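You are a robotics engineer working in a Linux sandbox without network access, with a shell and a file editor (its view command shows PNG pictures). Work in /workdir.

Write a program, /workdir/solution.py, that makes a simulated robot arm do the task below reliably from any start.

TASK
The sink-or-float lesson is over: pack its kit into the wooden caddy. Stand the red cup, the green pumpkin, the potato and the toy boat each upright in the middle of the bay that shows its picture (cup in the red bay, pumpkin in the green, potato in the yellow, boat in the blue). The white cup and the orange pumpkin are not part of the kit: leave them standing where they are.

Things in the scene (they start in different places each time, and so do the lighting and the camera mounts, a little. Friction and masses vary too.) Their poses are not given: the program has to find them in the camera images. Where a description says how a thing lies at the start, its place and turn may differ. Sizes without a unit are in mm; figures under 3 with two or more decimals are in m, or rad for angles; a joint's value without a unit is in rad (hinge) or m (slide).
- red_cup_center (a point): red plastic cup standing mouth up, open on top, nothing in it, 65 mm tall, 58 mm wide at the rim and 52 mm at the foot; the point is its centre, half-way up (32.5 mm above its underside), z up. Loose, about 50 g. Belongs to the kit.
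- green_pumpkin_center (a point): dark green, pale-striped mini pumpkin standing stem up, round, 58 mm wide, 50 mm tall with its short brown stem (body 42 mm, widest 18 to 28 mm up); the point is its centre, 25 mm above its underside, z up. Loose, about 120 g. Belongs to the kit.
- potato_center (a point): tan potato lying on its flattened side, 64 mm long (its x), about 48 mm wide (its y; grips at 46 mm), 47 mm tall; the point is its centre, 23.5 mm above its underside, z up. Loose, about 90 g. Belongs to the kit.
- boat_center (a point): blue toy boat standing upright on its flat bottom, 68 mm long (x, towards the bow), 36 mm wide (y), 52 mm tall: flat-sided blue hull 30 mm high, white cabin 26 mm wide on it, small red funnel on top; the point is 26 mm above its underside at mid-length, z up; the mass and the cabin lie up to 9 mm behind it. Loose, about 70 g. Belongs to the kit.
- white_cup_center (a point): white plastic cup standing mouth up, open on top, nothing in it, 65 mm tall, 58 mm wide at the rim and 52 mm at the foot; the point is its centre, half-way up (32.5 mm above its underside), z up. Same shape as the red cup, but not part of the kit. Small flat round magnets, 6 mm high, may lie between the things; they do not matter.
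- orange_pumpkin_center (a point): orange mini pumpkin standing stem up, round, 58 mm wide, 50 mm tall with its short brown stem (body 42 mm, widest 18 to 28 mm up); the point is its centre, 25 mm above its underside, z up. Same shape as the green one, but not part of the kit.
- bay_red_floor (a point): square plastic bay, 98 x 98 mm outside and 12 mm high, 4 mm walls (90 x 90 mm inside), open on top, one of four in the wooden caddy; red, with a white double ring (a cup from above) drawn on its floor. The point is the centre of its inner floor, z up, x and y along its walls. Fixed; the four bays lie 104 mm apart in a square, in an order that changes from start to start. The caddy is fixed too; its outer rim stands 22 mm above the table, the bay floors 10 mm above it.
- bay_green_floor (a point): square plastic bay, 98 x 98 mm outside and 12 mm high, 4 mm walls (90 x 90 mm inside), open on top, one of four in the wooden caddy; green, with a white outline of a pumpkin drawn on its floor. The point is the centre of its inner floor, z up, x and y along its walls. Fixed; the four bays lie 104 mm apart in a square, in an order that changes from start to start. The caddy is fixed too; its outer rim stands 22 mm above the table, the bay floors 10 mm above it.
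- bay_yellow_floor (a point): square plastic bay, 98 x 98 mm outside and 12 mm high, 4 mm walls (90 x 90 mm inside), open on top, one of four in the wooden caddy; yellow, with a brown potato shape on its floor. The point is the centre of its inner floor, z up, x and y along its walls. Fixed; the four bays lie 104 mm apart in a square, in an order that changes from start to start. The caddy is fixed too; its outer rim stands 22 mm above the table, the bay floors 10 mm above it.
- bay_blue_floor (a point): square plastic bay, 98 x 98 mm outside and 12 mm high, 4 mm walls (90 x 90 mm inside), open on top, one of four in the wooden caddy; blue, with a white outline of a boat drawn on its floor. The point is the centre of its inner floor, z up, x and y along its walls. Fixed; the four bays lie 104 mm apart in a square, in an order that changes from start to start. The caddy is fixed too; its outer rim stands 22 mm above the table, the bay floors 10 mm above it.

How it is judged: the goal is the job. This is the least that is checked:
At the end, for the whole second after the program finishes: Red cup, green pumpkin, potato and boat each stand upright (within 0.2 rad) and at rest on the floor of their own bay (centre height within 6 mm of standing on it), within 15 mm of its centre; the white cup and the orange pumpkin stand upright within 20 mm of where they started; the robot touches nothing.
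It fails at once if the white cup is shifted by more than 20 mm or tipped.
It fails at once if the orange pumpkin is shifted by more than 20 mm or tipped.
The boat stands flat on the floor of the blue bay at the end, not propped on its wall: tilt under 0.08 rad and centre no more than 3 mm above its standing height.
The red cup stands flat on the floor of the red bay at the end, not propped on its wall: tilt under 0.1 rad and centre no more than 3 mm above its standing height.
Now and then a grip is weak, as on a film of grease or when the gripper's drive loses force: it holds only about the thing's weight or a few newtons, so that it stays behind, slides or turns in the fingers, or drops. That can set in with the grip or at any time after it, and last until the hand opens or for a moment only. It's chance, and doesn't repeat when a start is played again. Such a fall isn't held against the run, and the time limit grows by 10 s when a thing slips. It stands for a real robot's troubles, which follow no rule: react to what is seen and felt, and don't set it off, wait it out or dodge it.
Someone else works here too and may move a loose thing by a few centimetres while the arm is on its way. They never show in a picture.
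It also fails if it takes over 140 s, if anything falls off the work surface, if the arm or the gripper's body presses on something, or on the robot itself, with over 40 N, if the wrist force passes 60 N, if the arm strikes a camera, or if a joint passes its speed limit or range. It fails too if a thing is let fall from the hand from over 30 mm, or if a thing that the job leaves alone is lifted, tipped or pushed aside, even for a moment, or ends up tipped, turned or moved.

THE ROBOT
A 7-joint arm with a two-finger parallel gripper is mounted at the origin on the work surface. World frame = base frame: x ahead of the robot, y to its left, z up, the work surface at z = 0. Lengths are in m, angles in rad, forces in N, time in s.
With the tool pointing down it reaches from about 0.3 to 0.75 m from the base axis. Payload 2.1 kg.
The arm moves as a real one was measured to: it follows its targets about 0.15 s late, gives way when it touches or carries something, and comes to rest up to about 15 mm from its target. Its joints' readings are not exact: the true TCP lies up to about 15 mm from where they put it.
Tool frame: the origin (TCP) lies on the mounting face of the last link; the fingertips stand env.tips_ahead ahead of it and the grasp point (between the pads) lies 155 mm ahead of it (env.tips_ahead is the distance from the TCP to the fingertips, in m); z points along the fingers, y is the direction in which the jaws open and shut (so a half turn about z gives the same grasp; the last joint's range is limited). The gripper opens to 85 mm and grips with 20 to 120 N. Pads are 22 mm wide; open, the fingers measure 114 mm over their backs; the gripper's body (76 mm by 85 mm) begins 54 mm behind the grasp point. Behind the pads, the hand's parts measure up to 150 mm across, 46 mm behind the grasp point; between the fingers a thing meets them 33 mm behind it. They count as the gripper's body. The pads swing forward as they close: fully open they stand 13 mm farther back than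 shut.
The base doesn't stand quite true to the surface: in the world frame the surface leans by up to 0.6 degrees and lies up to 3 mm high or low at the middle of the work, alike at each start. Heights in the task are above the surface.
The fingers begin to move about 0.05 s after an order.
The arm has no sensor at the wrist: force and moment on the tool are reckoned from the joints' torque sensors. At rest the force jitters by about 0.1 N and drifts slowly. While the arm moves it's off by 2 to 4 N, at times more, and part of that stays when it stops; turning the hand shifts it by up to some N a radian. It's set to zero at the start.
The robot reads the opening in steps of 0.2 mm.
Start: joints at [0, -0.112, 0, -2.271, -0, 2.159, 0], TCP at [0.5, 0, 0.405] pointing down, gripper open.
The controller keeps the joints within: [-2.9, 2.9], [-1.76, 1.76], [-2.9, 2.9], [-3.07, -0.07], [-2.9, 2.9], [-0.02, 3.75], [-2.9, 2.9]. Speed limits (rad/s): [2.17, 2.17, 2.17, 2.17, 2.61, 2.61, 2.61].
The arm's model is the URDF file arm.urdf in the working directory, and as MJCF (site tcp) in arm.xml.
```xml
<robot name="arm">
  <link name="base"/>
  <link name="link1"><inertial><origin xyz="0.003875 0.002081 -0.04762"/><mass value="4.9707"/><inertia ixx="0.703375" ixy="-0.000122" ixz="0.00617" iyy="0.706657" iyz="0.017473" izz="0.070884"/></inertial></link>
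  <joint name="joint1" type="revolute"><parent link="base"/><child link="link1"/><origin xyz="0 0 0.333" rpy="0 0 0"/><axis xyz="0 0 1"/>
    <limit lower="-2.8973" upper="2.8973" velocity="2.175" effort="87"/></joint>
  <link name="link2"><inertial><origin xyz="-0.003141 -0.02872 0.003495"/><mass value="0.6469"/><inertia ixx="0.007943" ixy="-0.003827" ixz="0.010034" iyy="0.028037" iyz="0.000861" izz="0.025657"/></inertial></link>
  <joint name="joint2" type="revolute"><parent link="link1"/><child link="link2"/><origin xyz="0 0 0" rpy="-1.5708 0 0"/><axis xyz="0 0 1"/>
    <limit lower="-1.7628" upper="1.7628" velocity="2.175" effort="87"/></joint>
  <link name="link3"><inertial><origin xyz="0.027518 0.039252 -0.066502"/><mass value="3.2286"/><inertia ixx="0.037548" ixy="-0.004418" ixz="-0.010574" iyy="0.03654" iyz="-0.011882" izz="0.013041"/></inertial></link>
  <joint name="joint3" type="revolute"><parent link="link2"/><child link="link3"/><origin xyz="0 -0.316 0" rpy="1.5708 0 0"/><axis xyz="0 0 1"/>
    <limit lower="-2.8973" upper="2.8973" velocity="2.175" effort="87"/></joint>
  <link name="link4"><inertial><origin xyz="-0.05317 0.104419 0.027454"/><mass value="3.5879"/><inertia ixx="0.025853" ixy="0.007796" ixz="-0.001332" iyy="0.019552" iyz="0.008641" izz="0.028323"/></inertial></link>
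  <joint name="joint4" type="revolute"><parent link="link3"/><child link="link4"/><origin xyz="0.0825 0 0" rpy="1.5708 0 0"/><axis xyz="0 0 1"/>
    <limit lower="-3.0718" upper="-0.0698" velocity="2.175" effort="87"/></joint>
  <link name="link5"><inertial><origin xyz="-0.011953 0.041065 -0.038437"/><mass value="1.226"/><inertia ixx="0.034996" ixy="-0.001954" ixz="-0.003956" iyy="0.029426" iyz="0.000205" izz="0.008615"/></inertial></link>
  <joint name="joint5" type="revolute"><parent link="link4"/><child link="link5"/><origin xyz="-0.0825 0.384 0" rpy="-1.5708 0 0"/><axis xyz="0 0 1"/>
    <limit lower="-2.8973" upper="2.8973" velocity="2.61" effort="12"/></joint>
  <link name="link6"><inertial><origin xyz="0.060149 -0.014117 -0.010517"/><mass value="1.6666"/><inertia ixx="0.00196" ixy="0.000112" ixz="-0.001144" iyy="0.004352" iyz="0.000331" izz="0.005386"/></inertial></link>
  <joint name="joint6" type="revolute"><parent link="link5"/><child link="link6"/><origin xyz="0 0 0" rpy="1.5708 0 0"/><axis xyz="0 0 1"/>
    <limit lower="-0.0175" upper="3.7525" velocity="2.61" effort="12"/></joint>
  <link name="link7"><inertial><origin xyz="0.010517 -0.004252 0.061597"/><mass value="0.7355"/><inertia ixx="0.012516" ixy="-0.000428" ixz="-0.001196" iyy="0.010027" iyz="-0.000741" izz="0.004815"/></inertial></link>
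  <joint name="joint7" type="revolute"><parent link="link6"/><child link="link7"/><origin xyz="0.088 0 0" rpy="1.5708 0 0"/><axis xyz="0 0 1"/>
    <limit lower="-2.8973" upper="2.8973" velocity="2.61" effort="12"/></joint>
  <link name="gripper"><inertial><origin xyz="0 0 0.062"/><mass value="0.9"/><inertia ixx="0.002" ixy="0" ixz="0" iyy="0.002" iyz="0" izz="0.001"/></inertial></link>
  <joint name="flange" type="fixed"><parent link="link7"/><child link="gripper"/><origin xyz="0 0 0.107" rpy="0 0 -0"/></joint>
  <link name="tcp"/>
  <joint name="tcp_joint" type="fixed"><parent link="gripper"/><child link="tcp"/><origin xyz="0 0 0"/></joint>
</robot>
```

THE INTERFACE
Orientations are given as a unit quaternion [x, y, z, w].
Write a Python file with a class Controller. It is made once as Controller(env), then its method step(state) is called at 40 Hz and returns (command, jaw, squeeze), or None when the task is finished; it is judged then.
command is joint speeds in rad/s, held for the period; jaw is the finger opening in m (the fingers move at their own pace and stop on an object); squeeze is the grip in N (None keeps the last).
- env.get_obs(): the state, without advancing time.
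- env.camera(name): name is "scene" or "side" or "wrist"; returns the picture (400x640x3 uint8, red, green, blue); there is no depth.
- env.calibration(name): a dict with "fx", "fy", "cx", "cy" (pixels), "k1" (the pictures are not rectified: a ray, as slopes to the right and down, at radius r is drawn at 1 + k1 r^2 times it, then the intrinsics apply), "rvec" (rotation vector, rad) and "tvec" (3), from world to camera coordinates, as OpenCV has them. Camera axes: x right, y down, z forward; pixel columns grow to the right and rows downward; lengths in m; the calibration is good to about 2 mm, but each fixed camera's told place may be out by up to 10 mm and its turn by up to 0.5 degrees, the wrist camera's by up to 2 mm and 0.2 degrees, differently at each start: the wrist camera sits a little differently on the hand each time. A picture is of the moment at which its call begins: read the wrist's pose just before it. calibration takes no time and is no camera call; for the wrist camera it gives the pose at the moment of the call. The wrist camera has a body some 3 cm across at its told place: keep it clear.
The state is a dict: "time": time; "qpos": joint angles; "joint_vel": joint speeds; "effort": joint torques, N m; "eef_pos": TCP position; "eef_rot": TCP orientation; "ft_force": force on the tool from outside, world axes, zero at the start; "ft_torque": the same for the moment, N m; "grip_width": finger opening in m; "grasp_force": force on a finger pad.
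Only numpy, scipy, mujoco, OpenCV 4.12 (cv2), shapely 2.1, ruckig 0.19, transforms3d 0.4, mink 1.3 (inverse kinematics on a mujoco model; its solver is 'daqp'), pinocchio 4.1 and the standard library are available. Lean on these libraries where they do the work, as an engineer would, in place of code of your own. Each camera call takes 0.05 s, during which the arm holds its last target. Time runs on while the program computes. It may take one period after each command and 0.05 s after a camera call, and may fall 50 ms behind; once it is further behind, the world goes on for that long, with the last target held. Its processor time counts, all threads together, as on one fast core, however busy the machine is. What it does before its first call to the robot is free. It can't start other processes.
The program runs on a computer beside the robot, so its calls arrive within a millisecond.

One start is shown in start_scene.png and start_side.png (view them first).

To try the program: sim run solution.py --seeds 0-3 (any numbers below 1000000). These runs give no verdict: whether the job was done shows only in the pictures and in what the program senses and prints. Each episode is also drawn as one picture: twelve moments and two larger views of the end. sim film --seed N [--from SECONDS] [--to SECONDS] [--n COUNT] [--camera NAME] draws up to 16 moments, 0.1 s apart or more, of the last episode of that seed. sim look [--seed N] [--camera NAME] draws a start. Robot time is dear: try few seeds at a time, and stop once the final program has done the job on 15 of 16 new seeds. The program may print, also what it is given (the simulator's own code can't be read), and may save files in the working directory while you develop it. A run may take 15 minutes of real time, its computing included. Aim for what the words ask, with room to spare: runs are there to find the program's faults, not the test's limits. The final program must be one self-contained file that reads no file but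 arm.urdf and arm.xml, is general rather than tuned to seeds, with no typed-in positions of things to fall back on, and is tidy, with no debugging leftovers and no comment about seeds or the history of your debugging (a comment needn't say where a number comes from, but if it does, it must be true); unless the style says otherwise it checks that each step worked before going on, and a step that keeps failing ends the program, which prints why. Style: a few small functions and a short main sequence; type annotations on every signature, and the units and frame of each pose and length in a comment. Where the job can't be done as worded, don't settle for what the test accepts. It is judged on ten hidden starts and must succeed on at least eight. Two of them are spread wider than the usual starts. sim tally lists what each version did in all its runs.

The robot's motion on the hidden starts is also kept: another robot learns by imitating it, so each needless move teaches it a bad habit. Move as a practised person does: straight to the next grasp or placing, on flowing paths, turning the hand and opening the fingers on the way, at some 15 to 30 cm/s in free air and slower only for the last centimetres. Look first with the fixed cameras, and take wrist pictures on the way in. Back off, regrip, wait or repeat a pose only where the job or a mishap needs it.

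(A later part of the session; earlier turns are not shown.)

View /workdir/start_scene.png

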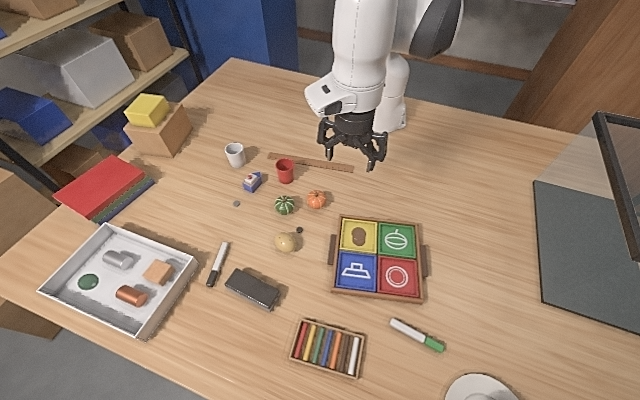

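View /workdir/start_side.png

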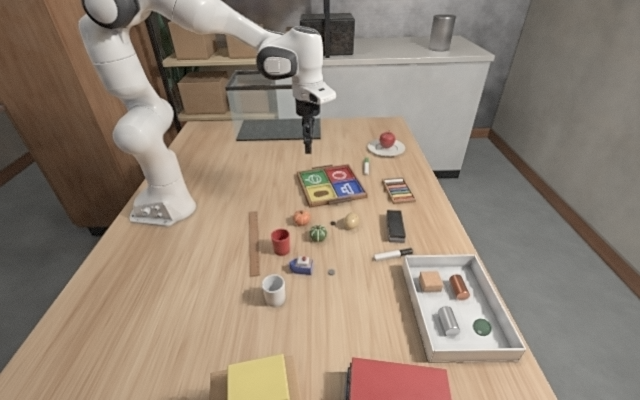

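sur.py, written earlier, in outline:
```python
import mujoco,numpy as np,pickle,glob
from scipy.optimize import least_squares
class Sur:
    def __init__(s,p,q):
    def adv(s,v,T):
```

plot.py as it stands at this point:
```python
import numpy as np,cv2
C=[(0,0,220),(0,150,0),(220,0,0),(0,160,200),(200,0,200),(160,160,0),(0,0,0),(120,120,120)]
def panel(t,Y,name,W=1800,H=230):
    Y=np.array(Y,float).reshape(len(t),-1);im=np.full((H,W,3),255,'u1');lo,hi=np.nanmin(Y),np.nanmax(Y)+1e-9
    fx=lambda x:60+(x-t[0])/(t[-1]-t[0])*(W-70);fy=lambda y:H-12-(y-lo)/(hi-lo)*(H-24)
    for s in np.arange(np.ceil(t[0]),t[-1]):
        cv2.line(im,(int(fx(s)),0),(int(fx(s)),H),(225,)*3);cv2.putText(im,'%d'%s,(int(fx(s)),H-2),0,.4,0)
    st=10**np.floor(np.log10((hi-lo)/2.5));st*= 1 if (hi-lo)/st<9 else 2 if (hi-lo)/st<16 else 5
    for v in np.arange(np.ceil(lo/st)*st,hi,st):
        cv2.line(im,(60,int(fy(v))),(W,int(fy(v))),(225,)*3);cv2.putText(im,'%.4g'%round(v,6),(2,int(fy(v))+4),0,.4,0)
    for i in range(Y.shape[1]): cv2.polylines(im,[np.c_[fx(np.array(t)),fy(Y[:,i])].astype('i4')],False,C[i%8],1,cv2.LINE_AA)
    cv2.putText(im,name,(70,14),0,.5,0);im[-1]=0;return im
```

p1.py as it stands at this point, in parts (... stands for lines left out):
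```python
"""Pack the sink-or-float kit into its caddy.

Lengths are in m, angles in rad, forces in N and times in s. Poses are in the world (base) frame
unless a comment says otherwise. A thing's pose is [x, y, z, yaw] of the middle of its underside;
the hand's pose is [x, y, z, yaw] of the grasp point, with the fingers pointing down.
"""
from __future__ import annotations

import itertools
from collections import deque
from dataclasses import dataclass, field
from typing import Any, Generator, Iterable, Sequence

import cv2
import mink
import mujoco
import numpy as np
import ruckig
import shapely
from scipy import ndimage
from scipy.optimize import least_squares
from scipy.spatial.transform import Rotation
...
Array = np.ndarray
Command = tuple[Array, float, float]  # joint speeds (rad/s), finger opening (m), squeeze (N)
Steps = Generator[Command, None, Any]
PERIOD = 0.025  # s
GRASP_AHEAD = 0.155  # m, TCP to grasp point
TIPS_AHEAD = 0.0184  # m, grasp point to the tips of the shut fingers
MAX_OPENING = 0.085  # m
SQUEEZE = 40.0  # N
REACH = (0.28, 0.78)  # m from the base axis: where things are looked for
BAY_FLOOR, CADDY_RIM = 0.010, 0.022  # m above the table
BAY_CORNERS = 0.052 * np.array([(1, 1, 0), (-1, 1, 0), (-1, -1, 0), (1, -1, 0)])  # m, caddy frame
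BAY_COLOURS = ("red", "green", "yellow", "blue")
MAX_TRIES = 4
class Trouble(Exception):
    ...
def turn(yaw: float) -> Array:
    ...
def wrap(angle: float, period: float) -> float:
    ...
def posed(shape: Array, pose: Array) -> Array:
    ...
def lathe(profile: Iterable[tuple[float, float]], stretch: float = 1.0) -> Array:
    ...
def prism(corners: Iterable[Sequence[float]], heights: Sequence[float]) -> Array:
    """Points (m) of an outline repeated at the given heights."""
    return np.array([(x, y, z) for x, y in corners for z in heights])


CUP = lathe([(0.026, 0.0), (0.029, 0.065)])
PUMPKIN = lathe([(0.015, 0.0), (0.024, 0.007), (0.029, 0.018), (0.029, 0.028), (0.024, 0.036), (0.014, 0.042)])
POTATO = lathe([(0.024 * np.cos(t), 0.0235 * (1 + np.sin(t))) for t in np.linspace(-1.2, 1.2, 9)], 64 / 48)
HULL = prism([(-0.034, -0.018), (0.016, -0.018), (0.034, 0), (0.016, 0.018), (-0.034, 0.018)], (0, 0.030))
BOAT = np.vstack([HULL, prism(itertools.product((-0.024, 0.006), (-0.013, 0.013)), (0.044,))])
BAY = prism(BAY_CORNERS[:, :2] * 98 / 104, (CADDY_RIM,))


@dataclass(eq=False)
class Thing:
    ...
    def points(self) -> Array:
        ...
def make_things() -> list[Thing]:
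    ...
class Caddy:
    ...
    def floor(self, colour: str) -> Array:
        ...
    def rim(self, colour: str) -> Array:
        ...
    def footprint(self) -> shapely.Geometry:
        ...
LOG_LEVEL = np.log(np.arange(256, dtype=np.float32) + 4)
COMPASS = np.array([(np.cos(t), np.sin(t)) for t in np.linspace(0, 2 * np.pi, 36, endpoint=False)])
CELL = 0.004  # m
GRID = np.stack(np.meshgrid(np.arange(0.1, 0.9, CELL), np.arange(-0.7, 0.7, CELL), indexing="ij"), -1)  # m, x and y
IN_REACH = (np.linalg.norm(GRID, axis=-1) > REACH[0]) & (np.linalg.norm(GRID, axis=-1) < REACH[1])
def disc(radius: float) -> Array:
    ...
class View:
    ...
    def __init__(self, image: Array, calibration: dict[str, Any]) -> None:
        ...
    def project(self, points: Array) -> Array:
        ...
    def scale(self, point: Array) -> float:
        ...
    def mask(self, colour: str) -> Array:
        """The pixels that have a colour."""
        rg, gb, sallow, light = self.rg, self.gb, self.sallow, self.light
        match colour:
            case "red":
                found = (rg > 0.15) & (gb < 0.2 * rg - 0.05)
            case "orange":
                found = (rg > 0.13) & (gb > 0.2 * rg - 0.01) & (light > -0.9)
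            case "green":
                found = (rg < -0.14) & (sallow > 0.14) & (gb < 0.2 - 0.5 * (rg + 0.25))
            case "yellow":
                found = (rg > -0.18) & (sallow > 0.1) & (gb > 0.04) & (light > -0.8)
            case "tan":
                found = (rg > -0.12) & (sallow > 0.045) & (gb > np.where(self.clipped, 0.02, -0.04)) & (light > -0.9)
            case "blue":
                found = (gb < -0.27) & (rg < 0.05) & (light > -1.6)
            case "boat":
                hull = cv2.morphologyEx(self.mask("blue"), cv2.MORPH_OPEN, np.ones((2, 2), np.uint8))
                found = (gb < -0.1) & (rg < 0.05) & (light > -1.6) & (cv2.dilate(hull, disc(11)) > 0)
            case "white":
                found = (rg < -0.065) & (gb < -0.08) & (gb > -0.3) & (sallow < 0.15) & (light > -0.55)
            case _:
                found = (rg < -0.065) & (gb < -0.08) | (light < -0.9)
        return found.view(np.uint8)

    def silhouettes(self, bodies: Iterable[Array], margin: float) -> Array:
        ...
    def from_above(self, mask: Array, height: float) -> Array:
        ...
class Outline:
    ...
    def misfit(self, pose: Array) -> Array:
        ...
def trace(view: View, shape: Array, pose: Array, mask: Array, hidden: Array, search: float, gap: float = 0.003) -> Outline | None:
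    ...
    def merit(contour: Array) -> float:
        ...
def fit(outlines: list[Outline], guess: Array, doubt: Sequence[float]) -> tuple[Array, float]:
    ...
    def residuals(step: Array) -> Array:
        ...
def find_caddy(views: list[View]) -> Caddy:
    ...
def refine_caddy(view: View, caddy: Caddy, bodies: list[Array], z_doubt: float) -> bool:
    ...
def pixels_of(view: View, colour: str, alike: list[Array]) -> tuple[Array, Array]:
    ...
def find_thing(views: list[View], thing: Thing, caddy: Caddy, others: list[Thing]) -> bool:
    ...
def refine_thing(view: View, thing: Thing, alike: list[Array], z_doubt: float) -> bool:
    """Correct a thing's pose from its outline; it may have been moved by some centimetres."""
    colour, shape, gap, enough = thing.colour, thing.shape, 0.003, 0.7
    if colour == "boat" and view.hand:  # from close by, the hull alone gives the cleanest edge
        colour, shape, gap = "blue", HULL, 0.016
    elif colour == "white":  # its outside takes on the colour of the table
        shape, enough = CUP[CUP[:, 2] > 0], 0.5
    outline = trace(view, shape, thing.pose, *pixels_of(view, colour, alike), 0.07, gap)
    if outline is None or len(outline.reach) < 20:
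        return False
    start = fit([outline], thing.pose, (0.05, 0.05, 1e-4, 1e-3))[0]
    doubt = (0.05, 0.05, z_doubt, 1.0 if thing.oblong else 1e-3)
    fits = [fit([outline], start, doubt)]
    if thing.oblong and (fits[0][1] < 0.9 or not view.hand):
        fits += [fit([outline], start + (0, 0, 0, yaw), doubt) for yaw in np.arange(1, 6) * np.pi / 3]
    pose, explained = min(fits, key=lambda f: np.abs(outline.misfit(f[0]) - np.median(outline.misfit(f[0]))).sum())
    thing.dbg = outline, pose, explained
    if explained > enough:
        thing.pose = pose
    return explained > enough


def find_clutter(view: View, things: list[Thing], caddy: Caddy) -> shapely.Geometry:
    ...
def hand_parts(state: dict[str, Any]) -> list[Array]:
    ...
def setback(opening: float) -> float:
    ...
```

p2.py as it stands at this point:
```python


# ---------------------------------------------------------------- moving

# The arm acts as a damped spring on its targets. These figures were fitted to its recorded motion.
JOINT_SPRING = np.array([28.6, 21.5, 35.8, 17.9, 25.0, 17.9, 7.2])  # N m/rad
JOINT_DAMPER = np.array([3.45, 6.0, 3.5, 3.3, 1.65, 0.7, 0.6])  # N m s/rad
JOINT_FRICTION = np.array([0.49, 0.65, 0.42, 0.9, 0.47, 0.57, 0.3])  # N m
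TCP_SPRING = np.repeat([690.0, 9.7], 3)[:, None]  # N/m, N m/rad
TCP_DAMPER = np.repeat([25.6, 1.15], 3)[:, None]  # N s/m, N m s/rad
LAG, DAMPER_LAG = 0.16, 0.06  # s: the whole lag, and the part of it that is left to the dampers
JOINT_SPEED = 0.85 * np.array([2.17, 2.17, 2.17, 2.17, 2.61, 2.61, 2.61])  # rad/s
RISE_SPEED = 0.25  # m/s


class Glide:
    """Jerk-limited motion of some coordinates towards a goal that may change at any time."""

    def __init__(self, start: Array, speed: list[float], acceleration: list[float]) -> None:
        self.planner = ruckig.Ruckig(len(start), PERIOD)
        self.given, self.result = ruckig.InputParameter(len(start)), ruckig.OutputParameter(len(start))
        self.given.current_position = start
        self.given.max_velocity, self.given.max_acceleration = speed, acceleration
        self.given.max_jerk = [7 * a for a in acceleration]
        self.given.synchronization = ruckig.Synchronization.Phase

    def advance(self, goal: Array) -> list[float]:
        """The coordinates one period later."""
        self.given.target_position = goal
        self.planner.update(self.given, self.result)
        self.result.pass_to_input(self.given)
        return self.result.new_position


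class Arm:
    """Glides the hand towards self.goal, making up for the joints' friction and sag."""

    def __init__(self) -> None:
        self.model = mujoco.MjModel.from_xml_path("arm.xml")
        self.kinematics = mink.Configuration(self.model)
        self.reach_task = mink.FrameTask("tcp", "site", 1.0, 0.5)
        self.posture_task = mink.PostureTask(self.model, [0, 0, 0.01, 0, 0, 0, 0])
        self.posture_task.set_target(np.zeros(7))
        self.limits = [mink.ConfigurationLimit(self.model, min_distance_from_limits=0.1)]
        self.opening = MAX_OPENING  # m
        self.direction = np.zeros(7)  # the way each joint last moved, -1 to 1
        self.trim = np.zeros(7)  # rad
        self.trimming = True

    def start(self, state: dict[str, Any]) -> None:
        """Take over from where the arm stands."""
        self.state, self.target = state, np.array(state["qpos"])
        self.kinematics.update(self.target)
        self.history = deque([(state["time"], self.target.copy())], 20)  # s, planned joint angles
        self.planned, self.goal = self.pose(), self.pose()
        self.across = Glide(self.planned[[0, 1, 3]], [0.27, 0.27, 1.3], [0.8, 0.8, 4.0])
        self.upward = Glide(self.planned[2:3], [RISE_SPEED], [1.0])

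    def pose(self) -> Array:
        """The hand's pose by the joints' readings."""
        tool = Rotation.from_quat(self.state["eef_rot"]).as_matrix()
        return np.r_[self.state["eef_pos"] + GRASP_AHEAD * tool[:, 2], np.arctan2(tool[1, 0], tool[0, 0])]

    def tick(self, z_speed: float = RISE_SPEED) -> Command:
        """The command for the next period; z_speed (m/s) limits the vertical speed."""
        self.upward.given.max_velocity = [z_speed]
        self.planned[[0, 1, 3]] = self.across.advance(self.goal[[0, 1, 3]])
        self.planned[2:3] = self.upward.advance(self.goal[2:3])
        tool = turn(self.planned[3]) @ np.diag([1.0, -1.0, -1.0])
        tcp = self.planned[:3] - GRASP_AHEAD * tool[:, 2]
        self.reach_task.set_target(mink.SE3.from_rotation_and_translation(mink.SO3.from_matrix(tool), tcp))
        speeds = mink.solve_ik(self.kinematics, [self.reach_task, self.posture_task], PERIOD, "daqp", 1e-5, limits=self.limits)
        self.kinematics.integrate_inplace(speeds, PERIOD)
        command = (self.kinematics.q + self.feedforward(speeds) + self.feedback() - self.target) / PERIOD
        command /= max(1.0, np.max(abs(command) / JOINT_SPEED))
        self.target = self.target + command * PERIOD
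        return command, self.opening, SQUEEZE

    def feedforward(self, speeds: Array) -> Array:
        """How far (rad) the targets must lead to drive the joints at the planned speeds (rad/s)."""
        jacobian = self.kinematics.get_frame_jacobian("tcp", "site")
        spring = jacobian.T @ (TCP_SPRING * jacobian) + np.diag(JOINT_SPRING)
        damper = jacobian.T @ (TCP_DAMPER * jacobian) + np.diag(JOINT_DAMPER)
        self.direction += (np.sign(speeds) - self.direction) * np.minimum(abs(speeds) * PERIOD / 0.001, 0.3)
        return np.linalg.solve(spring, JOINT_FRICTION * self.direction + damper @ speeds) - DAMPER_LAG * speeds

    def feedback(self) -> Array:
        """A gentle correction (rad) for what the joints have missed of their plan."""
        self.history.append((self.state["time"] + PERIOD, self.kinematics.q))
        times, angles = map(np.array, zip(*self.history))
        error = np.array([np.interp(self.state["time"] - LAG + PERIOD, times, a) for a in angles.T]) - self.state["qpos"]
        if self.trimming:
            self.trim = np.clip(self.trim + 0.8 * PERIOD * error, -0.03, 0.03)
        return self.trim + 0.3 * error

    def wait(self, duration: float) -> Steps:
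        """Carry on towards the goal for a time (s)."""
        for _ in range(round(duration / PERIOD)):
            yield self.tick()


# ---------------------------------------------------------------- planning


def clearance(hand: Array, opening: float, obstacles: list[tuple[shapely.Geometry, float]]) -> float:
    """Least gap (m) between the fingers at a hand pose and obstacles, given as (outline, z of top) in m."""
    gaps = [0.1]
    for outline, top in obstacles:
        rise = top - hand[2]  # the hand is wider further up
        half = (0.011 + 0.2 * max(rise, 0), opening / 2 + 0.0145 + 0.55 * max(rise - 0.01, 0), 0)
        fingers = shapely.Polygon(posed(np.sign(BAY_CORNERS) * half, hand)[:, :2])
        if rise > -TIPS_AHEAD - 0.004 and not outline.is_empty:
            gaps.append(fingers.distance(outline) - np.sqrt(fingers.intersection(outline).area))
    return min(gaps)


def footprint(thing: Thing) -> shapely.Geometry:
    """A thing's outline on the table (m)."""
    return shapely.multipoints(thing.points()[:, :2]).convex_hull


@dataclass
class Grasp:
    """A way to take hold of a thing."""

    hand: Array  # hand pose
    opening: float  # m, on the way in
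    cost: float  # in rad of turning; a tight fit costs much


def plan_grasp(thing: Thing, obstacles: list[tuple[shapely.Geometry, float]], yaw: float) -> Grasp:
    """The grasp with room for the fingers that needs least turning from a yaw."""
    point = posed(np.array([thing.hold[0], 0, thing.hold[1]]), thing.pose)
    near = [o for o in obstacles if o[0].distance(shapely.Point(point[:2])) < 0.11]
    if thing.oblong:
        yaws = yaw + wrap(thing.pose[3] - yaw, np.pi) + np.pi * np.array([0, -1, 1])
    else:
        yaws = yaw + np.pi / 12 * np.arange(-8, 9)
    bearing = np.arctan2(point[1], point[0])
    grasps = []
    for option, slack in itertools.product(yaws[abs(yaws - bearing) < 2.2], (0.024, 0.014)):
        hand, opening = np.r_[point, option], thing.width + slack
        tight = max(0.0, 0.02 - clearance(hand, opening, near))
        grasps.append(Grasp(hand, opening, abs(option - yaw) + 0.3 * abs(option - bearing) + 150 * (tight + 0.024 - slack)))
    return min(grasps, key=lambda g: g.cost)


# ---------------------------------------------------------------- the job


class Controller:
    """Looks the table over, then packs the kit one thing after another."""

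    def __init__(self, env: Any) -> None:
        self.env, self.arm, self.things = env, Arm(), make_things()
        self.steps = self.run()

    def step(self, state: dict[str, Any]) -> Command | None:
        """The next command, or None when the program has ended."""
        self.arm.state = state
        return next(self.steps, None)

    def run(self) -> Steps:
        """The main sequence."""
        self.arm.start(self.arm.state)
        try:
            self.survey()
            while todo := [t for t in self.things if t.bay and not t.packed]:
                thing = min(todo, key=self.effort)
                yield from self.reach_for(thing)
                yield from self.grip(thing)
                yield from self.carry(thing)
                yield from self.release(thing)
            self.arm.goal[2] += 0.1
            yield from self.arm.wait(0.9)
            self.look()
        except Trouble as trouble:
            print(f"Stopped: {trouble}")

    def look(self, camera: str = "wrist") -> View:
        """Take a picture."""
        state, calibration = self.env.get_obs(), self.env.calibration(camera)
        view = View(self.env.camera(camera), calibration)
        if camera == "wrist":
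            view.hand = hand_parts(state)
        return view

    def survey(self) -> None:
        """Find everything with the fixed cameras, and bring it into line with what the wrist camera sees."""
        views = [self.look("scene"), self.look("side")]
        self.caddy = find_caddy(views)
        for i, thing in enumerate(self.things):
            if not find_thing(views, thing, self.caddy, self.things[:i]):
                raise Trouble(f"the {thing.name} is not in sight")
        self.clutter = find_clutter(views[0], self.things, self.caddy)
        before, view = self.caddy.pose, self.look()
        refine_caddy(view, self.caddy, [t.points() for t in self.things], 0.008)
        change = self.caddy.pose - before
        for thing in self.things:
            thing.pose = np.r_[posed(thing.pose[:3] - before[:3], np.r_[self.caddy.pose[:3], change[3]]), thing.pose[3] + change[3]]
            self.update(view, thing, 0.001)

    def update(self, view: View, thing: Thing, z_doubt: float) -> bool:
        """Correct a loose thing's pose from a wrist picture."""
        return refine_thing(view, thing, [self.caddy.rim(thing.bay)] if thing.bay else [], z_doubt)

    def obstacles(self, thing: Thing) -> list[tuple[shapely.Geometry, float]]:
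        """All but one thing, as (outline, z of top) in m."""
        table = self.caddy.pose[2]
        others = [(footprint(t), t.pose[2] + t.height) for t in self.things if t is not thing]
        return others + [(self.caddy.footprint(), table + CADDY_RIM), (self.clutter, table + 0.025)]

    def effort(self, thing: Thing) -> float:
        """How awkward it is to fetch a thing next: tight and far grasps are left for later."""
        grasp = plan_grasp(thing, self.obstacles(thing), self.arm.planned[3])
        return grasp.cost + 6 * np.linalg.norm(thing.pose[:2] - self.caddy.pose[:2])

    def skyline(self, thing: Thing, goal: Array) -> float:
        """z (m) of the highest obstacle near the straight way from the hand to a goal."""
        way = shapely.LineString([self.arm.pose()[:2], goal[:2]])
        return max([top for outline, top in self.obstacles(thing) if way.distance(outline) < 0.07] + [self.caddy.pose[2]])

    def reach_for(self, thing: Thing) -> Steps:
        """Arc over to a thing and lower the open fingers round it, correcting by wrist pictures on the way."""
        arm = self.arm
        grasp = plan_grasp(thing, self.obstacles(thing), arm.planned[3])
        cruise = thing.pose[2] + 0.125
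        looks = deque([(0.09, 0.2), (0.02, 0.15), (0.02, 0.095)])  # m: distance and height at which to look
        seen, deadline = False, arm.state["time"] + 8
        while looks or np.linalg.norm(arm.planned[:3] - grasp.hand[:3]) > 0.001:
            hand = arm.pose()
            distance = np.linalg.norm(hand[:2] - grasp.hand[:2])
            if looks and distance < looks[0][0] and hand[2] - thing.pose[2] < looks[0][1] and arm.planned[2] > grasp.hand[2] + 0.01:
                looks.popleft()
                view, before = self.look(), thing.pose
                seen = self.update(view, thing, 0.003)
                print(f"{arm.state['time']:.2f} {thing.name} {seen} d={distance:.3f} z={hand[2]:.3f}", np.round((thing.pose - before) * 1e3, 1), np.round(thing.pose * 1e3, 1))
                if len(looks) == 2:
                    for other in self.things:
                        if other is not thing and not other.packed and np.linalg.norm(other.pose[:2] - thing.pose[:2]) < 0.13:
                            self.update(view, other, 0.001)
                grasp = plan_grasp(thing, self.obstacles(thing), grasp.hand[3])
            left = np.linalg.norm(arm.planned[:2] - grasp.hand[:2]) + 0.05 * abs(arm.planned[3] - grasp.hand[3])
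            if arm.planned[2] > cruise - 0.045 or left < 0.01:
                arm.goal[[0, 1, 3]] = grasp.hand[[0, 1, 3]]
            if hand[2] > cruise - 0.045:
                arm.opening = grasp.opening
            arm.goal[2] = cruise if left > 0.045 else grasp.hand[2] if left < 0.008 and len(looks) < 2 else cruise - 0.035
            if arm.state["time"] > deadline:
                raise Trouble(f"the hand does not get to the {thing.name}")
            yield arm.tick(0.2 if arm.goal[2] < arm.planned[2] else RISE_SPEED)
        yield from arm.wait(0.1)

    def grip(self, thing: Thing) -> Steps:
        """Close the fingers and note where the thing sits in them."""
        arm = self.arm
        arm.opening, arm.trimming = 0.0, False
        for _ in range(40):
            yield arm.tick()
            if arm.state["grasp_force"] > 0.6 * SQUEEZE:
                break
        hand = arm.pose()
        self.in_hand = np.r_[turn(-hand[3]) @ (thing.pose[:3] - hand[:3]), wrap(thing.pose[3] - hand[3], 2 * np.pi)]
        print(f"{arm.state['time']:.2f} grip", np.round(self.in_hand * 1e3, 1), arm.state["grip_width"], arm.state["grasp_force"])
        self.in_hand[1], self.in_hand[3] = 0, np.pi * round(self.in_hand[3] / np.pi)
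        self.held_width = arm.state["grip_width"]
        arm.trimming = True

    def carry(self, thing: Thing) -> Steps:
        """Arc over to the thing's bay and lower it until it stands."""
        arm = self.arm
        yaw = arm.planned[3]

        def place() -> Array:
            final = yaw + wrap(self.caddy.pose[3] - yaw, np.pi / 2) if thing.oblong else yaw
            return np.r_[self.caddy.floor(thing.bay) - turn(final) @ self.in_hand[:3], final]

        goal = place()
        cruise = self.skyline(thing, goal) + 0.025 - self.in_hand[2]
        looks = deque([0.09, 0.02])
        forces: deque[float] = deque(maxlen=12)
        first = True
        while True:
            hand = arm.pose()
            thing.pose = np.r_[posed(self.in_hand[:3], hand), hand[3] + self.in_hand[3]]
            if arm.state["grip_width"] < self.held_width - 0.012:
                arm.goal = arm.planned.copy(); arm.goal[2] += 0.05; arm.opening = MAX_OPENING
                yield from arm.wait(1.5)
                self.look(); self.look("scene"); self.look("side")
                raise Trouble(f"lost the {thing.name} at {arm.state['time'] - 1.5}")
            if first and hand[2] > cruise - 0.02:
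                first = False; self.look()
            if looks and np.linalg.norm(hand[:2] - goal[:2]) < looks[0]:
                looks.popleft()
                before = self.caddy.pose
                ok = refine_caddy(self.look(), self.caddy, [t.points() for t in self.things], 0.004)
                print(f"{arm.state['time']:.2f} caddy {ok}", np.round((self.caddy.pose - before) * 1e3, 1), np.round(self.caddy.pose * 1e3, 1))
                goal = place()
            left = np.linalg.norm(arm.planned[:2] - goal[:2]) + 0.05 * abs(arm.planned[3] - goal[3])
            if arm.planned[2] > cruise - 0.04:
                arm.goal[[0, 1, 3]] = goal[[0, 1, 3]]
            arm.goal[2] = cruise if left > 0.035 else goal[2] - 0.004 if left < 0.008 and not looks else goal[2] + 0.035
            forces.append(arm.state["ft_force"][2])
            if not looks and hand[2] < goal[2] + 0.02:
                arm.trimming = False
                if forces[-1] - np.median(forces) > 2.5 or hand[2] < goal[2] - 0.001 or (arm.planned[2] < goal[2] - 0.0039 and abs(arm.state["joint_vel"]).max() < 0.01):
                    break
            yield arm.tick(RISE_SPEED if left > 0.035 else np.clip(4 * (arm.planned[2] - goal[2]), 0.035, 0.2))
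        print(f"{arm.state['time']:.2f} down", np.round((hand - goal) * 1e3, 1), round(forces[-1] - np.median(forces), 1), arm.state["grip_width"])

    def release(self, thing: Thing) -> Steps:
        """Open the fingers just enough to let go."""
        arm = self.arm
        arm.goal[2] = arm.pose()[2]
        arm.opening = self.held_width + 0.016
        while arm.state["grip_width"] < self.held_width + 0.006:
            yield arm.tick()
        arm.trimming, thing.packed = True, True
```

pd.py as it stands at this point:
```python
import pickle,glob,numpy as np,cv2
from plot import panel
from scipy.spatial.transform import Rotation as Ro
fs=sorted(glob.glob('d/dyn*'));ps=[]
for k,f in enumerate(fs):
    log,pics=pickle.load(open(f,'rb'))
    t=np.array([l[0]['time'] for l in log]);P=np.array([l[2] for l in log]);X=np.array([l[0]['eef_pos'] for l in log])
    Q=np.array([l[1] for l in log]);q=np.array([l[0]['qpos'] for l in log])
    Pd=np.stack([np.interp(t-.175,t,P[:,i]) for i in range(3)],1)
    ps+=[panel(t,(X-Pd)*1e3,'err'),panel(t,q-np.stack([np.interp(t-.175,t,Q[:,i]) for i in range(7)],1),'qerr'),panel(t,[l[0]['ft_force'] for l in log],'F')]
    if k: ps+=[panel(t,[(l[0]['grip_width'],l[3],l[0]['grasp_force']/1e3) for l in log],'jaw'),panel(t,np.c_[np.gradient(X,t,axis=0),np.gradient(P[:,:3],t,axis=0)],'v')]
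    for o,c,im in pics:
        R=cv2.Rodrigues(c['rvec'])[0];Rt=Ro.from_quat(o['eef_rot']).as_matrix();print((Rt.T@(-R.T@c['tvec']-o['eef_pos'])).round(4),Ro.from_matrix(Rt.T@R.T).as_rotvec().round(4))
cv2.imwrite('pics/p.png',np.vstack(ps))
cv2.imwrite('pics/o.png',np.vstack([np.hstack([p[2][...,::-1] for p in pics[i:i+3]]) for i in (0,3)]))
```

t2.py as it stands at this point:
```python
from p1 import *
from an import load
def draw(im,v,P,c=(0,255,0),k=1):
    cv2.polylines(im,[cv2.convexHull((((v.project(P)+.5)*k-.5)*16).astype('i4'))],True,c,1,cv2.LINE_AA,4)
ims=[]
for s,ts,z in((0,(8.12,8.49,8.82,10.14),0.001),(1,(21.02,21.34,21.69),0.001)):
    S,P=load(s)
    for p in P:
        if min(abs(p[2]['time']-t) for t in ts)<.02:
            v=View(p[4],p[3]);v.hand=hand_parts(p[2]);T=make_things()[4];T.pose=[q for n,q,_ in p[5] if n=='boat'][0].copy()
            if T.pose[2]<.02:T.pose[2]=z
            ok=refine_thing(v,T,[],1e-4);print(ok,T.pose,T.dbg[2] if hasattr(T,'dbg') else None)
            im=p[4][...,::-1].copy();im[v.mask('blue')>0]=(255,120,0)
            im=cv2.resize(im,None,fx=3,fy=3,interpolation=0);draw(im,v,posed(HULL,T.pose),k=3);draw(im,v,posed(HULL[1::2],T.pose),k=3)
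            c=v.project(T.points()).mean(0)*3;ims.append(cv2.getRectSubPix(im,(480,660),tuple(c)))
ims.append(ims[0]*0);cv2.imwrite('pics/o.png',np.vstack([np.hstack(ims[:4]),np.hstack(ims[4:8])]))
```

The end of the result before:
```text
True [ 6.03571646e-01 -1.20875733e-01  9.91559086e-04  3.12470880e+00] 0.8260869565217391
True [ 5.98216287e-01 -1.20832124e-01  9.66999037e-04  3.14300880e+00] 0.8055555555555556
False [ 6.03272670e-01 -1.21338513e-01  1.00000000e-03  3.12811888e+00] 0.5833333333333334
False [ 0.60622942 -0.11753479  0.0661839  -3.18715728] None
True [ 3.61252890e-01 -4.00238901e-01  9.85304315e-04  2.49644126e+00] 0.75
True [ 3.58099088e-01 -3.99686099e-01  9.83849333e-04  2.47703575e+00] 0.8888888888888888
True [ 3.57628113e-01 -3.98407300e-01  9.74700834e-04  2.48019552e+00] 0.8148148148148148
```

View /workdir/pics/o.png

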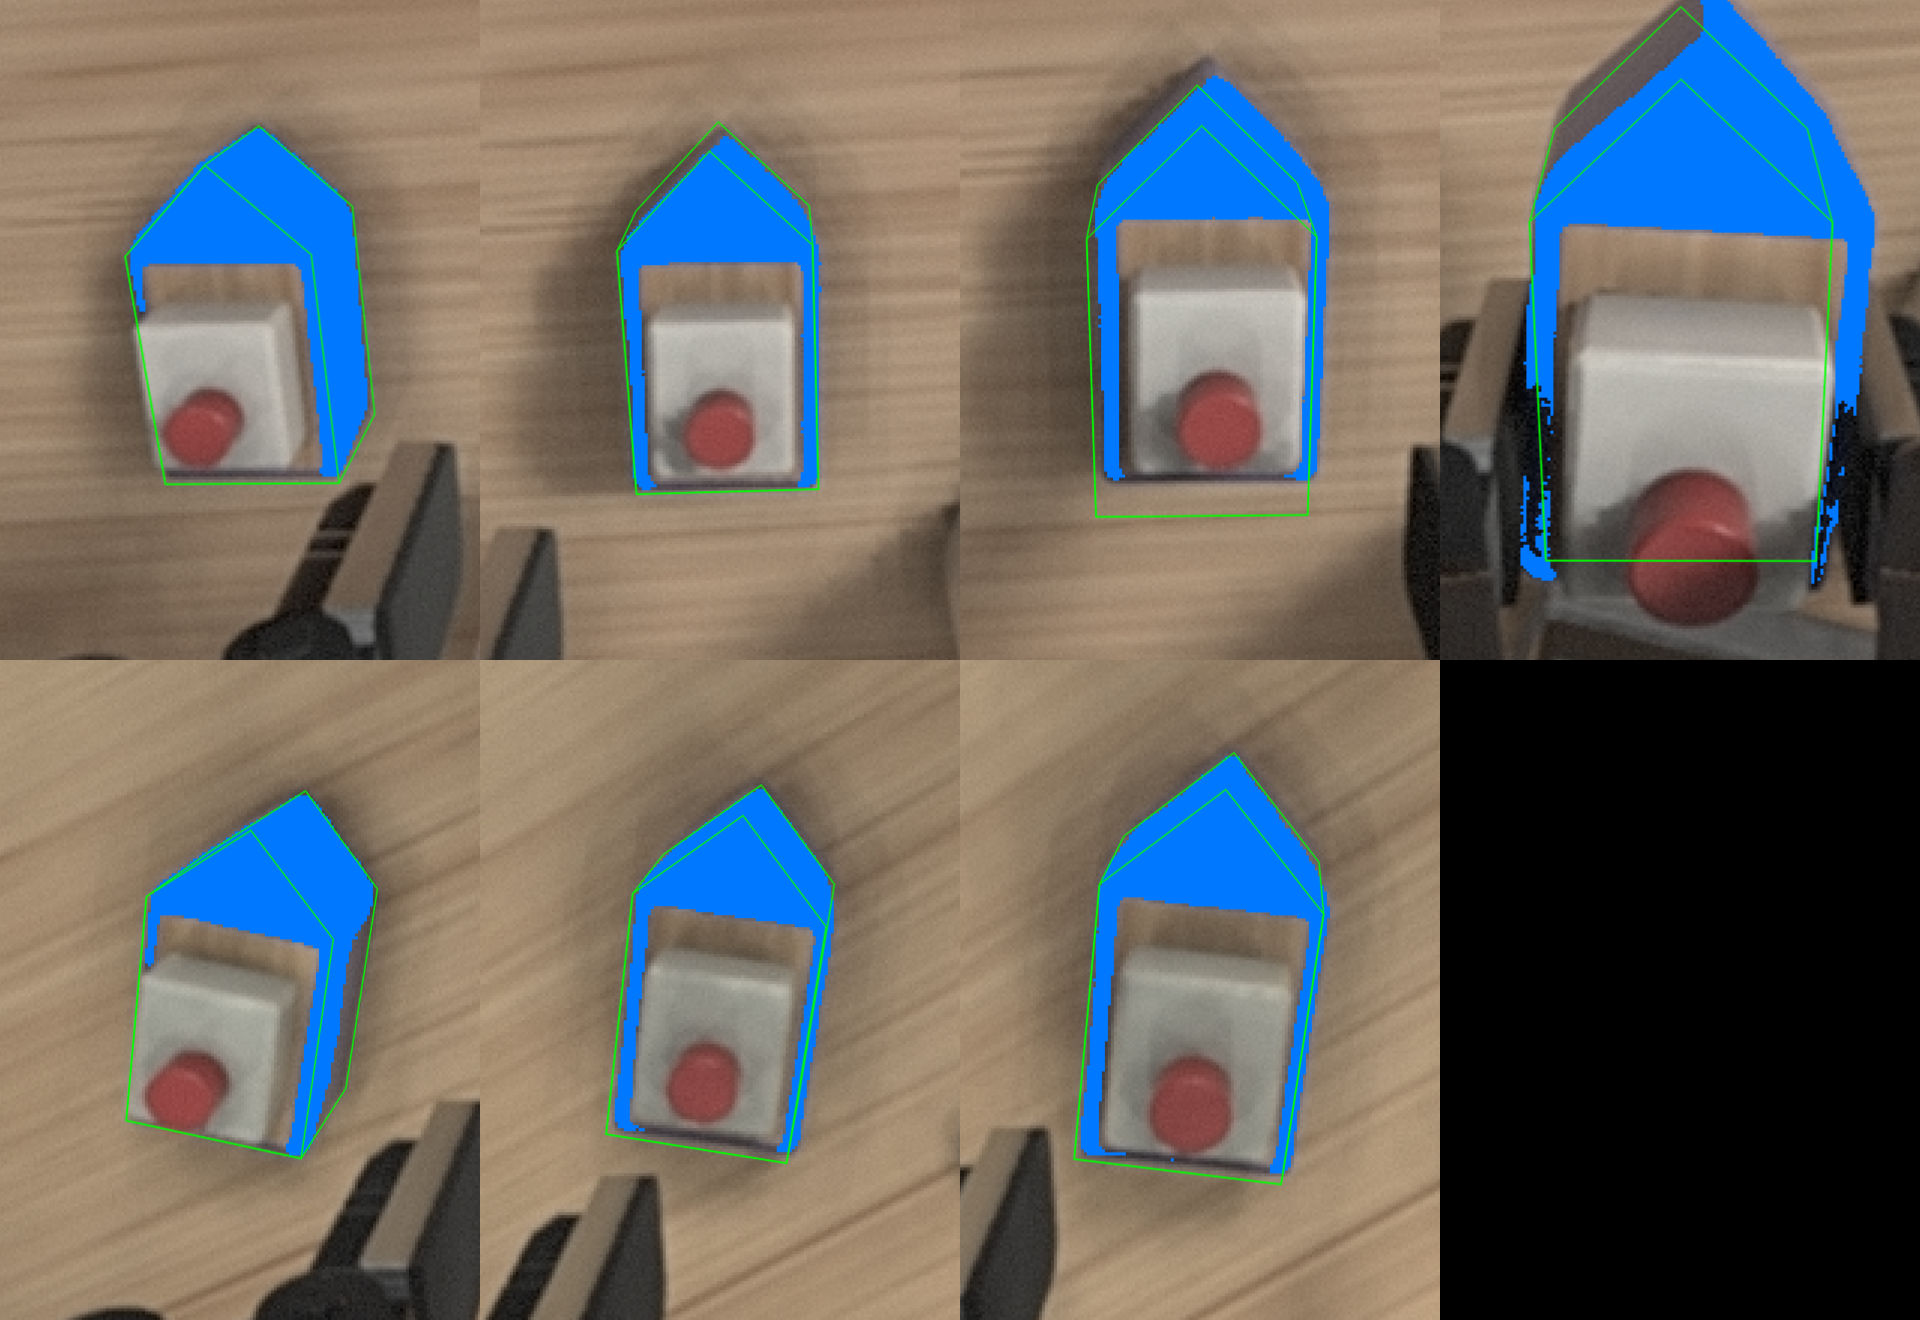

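```bash
cd /workdir; python - <<'E'
s=open('p1.py').read()
def rep(a,b):
    global s
    assert s.count(a)==1,a
    s=s.replace(a,b)
rep('''    if colour == "boat" and view.hand:  # from close by, the hull alone gives the cleanest edge
        colour, shape, gap = "blue", HULL, 0.016
    elif colour''','''    if colour''')
rep("(gb < -0.1) & (rg < 0.05) & (light > -1.6) & (cv2.dilate(hull, disc(11)) > 0)","(gb < -0.09) & (rg < 0.05) & (light > -1.6) & (cv2.dilate(hull, disc(11)) > 0)")
rep("(0.016, -0.018), (0.034, 0), (0.016, 0.018)","(0.015, -0.018), (0.033, 0), (0.015, 0.018)")
s=s.replace("(-0.034, -0.018)","(-0.0335, -0.018)").replace("(-0.034, 0.018)","(-0.0335, 0.018)")
open('p1.py','w').write(s)
s=open('p2.py').read()
rep('''        return self.result.new_position
''','''        return self.result.new_position

    def coast(self, speeds: list[float]) -> list[float]:
        """The coordinates one period later, when heading for given speeds instead of a goal."""
        self.given.control_interface, self.given.target_velocity = ruckig.ControlInterface.Velocity, speeds
        position = self.advance(self.given.current_position)
        self.given.control_interface, self.given.target_velocity = ruckig.ControlInterface.Position, [0.0] * len(speeds)
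        return position
''')
a=s.index("    def tick(");b=s.index("    def feedback")
s=s[:a]+'''    def tick(self, landing: bool = False) -> Command:
        """The command for the next period. When landing, the hand slows to a creep at the goal's z and sinks on."""
        now = self.state["time"]
        self.clock = max(self.clock, now - 2 * PERIOD)
        for _ in range(2 if now - self.clock > PERIOD / 2 else 1):  # make up for the time a picture took
            lead = self.plan(landing)
        command = (self.kinematics.q + lead + self.feedback() - self.target) / PERIOD
        command /= max(1.0, np.max(abs(command) / JOINT_SPEED))
        self.target = self.target + command * PERIOD
        return command, self.opening, SQUEEZE

    def plan(self, landing: bool) -> Array:
        """Advance the planned motion by a period; returns how far (rad) the joints' targets must lead it."""
        self.planned[[0, 1, 3]] = self.across.advance(self.goal[[0, 1, 3]])
        if landing:
            room = self.planned[2] - self.goal[2] + 0.12 * self.upward.given.current_velocity[0]
            self.planned[2:3] = self.upward.coast([-min(np.sqrt(CREEP**2 + max(room, 0)), 0.2)])
        else:
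            self.planned[2:3] = self.upward.advance(self.goal[2:3])
        tool = turn(self.planned[3]) @ np.diag([1.0, -1.0, -1.0])
        tcp = self.planned[:3] - GRASP_AHEAD * tool[:, 2]
        self.reach_task.set_target(mink.SE3.from_rotation_and_translation(mink.SO3.from_matrix(tool), tcp))
        speeds = mink.solve_ik(self.kinematics, [self.reach_task, self.posture_task], PERIOD, "daqp", 1e-5, limits=self.limits)
        self.kinematics.integrate_inplace(speeds, PERIOD)
        self.clock += PERIOD
        self.history.append((self.clock, self.kinematics.q))
        return self.feedforward(speeds)

    def feedforward(self, speeds: Array) -> Array:
        """How far (rad) the targets must lead to bring the joints to the planned speeds (rad/s)."""
        jacobian = self.kinematics.get_frame_jacobian("tcp", "site")
        spring = jacobian.T @ (TCP_SPRING * jacobian) + np.diag(JOINT_SPRING)
        damper = jacobian.T @ (TCP_DAMPER * jacobian) + np.diag(JOINT_DAMPER)
        self.direction += (np.sign(speeds) - self.direction) * np.minimum(abs(speeds) * PERIOD / 0.001, 0.3)
        inertial = self.kinematics.get_inertia_matrix() @ (speeds - self.speeds) / PERIOD
        self.speeds = speeds
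        return np.linalg.solve(spring, JOINT_FRICTION * self.direction + damper @ speeds + inertial) - DAMPER_LAG * speeds

'''+s[b:]
rep('''        self.history.append((self.state["time"] + PERIOD, self.kinematics.q))\n''','')
rep('self.state["time"] - LAG + PERIOD','self.state["time"] - LAG')
rep("self.trim + 0.3 * error","self.trim + KP * error");rep("0.8 * PERIOD","KI * PERIOD")
rep("RISE_SPEED = 0.25  # m/s","CREEP = 0.025  # m/s\nKP,KI=.3,.8")
rep("[RISE_SPEED], [1.0]","[0.22], [0.8]");rep("7 * a","6 * a")
rep("        self.trim = np.zeros(7)  # rad\n","        self.speeds, self.trim = np.zeros(7), np.zeros(7)  # rad/s, rad\n")
rep('self.state, self.target = state, np.array(state["qpos"])','self.state, self.clock, self.target = state, state["time"], np.array(state["qpos"])')
rep("arm.tick(0.2 if arm.goal[2] < arm.planned[2] else RISE_SPEED)","arm.tick()")
rep("goal[2] - 0.004 if left < 0.008 and not looks else goal[2] + 0.035","goal[2] + 0.004 if landing else goal[2] + 0.035")
rep("            arm.goal[2] = cruise if left > 0.035","            landing = left < 0.012 and not looks\n            arm.goal[2] = cruise if left > 0.035")
rep(''' or hand[2] < goal[2] - 0.001 or (arm.planned[2] < goal[2] - 0.0039 and abs(arm.state["joint_vel"]).max() < 0.01):''',''' or arm.planned[2] < goal[2] - 0.014:''')
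rep("arm.tick(RISE_SPEED if left > 0.035 else np.clip(4 * (arm.planned[2] - goal[2]), 0.035, 0.2))","arm.tick(landing)")
open('p2.py','w').write(s)
E
sed -i "s/refine_thing(v,T,\[\],1e-4)/refine_thing(v,T,[],.02)/; s/v.mask('blue')/v.mask('boat')/" t2.py; python t2.py
cat > t3.py <<'E'
import numpy as np
from sur import Sur
G={};exec(compile('import sys\n'+open('p1.py').read().replace('from __future__ import annotations','')+open('p2.py').read(),'x','exec'),globals())
p=np.load('d/sur.npy');q0=np.array([0,-.112,0,-2.271,0,2.159,0])
def run():
    s=Sur(p,q0);a=Arm();t=0
    def st():
        mujoco.mj_kinematics(s.m,s.d);return dict(time=t,qpos=s.d.qpos.copy(),eef_pos=s.d.site_xpos[0].copy(),eef_rot=Rotation.from_matrix(s.d.site_xmat[0].reshape(3,3)).as_quat())
    a.start(st());L=[]
    for k,g in enumerate(([.6,-.3,.03,.8],[.5,.2,.04,.4],[.42,-.2,.03,-.9],[.6,.1,.04,-.6],[.66,-.1,.03,0],[.45,.2,.04,0])):
        g=np.array(g);looks=[.09,.02];n=0
        while n<12:
            a.state=st();left=np.linalg.norm(a.planned[:2]-g[:2]);h=a.pose()
            if looks and np.linalg.norm(h[:2]-g[:2])<looks[0]: looks.pop(0);s.adv(0,.05);t+=.05
            if a.planned[2]>.08:a.goal[[0,1,3]]=g[[0,1,3]]
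            a.goal[2]=.125 if left>.045 else g[2]
            land=k%2 and left<.012 and a.planned[2]>g[2]-.008 and n==0
            c=a.tick(land)[0];s.adv(c,.025);t+=.025;a.state=st();L.append(np.r_[t,a.pose(),a.planned,a.clock,abs(c).max()])
            if k%2 and a.planned[2]<=g[2]-.008:g[2]=a.planned[2]
            n+=abs(a.planned-g).max()<5e-4 and not land
    L=np.array(L);E=(L[:,1:4]-np.stack([np.interp(L[:,0]-LAG,L[:,9],L[:,5+i]) for i in range(3)],1))*1e3;low=L[:,3]<.075
    return L,E,'xy low rms %.1f max %.1f z low rms %.1f max %.1f cmd %.2f'%(np.sqrt((E[low,:2]**2).sum(1).mean()),np.hypot(*E[low,:2].T).max(),E[low,2].std(),abs(E[low,2]).max(),L[:,10].max())
for KP,KI,LAG,DAMPER_LAG in[(.3,.8,.15,.06),(0,.8,.15,.06),(0,.5,.15,.06),(0,.8,.12,.03),(.2,.8,.12,.03),(0,.8,.09,0),(.3,.8,.09,0),(0,1.5,.09,0),(0,.8,.11,.02)]:
    L,E,r=run();print(KP,KI,LAG,DAMPER_LAG,r)
from plot import panel
t=L[:,0];V=np.gradient(L[:,1:4],t,axis=0)
cv2.imwrite('pics/p.png',np.vstack([panel(t,L[:,[3,7]],'z'),panel(t,np.c_[np.hypot(*V[:,:2].T),V[:,2]],'v'),panel(t,E,'e'),panel(t,L[:,10],'cmd')]))
E
python t3.py
```

View /workdir/pics/p.png

```text
True [ 0.62680479 -0.16639939 -0.09418208  5.51381065] 0.9090909090909091
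True [ 5.97985922e-01 -1.20560134e-01  1.47338358e-03  3.12987707e+00] 1.0
True [ 5.97063597e-01 -1.19524556e-01  7.95705495e-04  3.11823881e+00] 1.0
False [ 0.60622942 -0.11753479  0.0661839  -3.18715728] None
False [ 3.72024265e-01 -3.85995274e-01  1.00000000e-03  2.63540273e+00] 0.5277777777777778
True [ 0.35613373 -0.39695591  0.00507627  2.50009963] 1.0
True [ 0.3554079  -0.39628877  0.00457202  2.49106841] 1.0
Still running in the background as job /tmp/bash_jobs.1000/616c4d1f285d (pid 8878).
```

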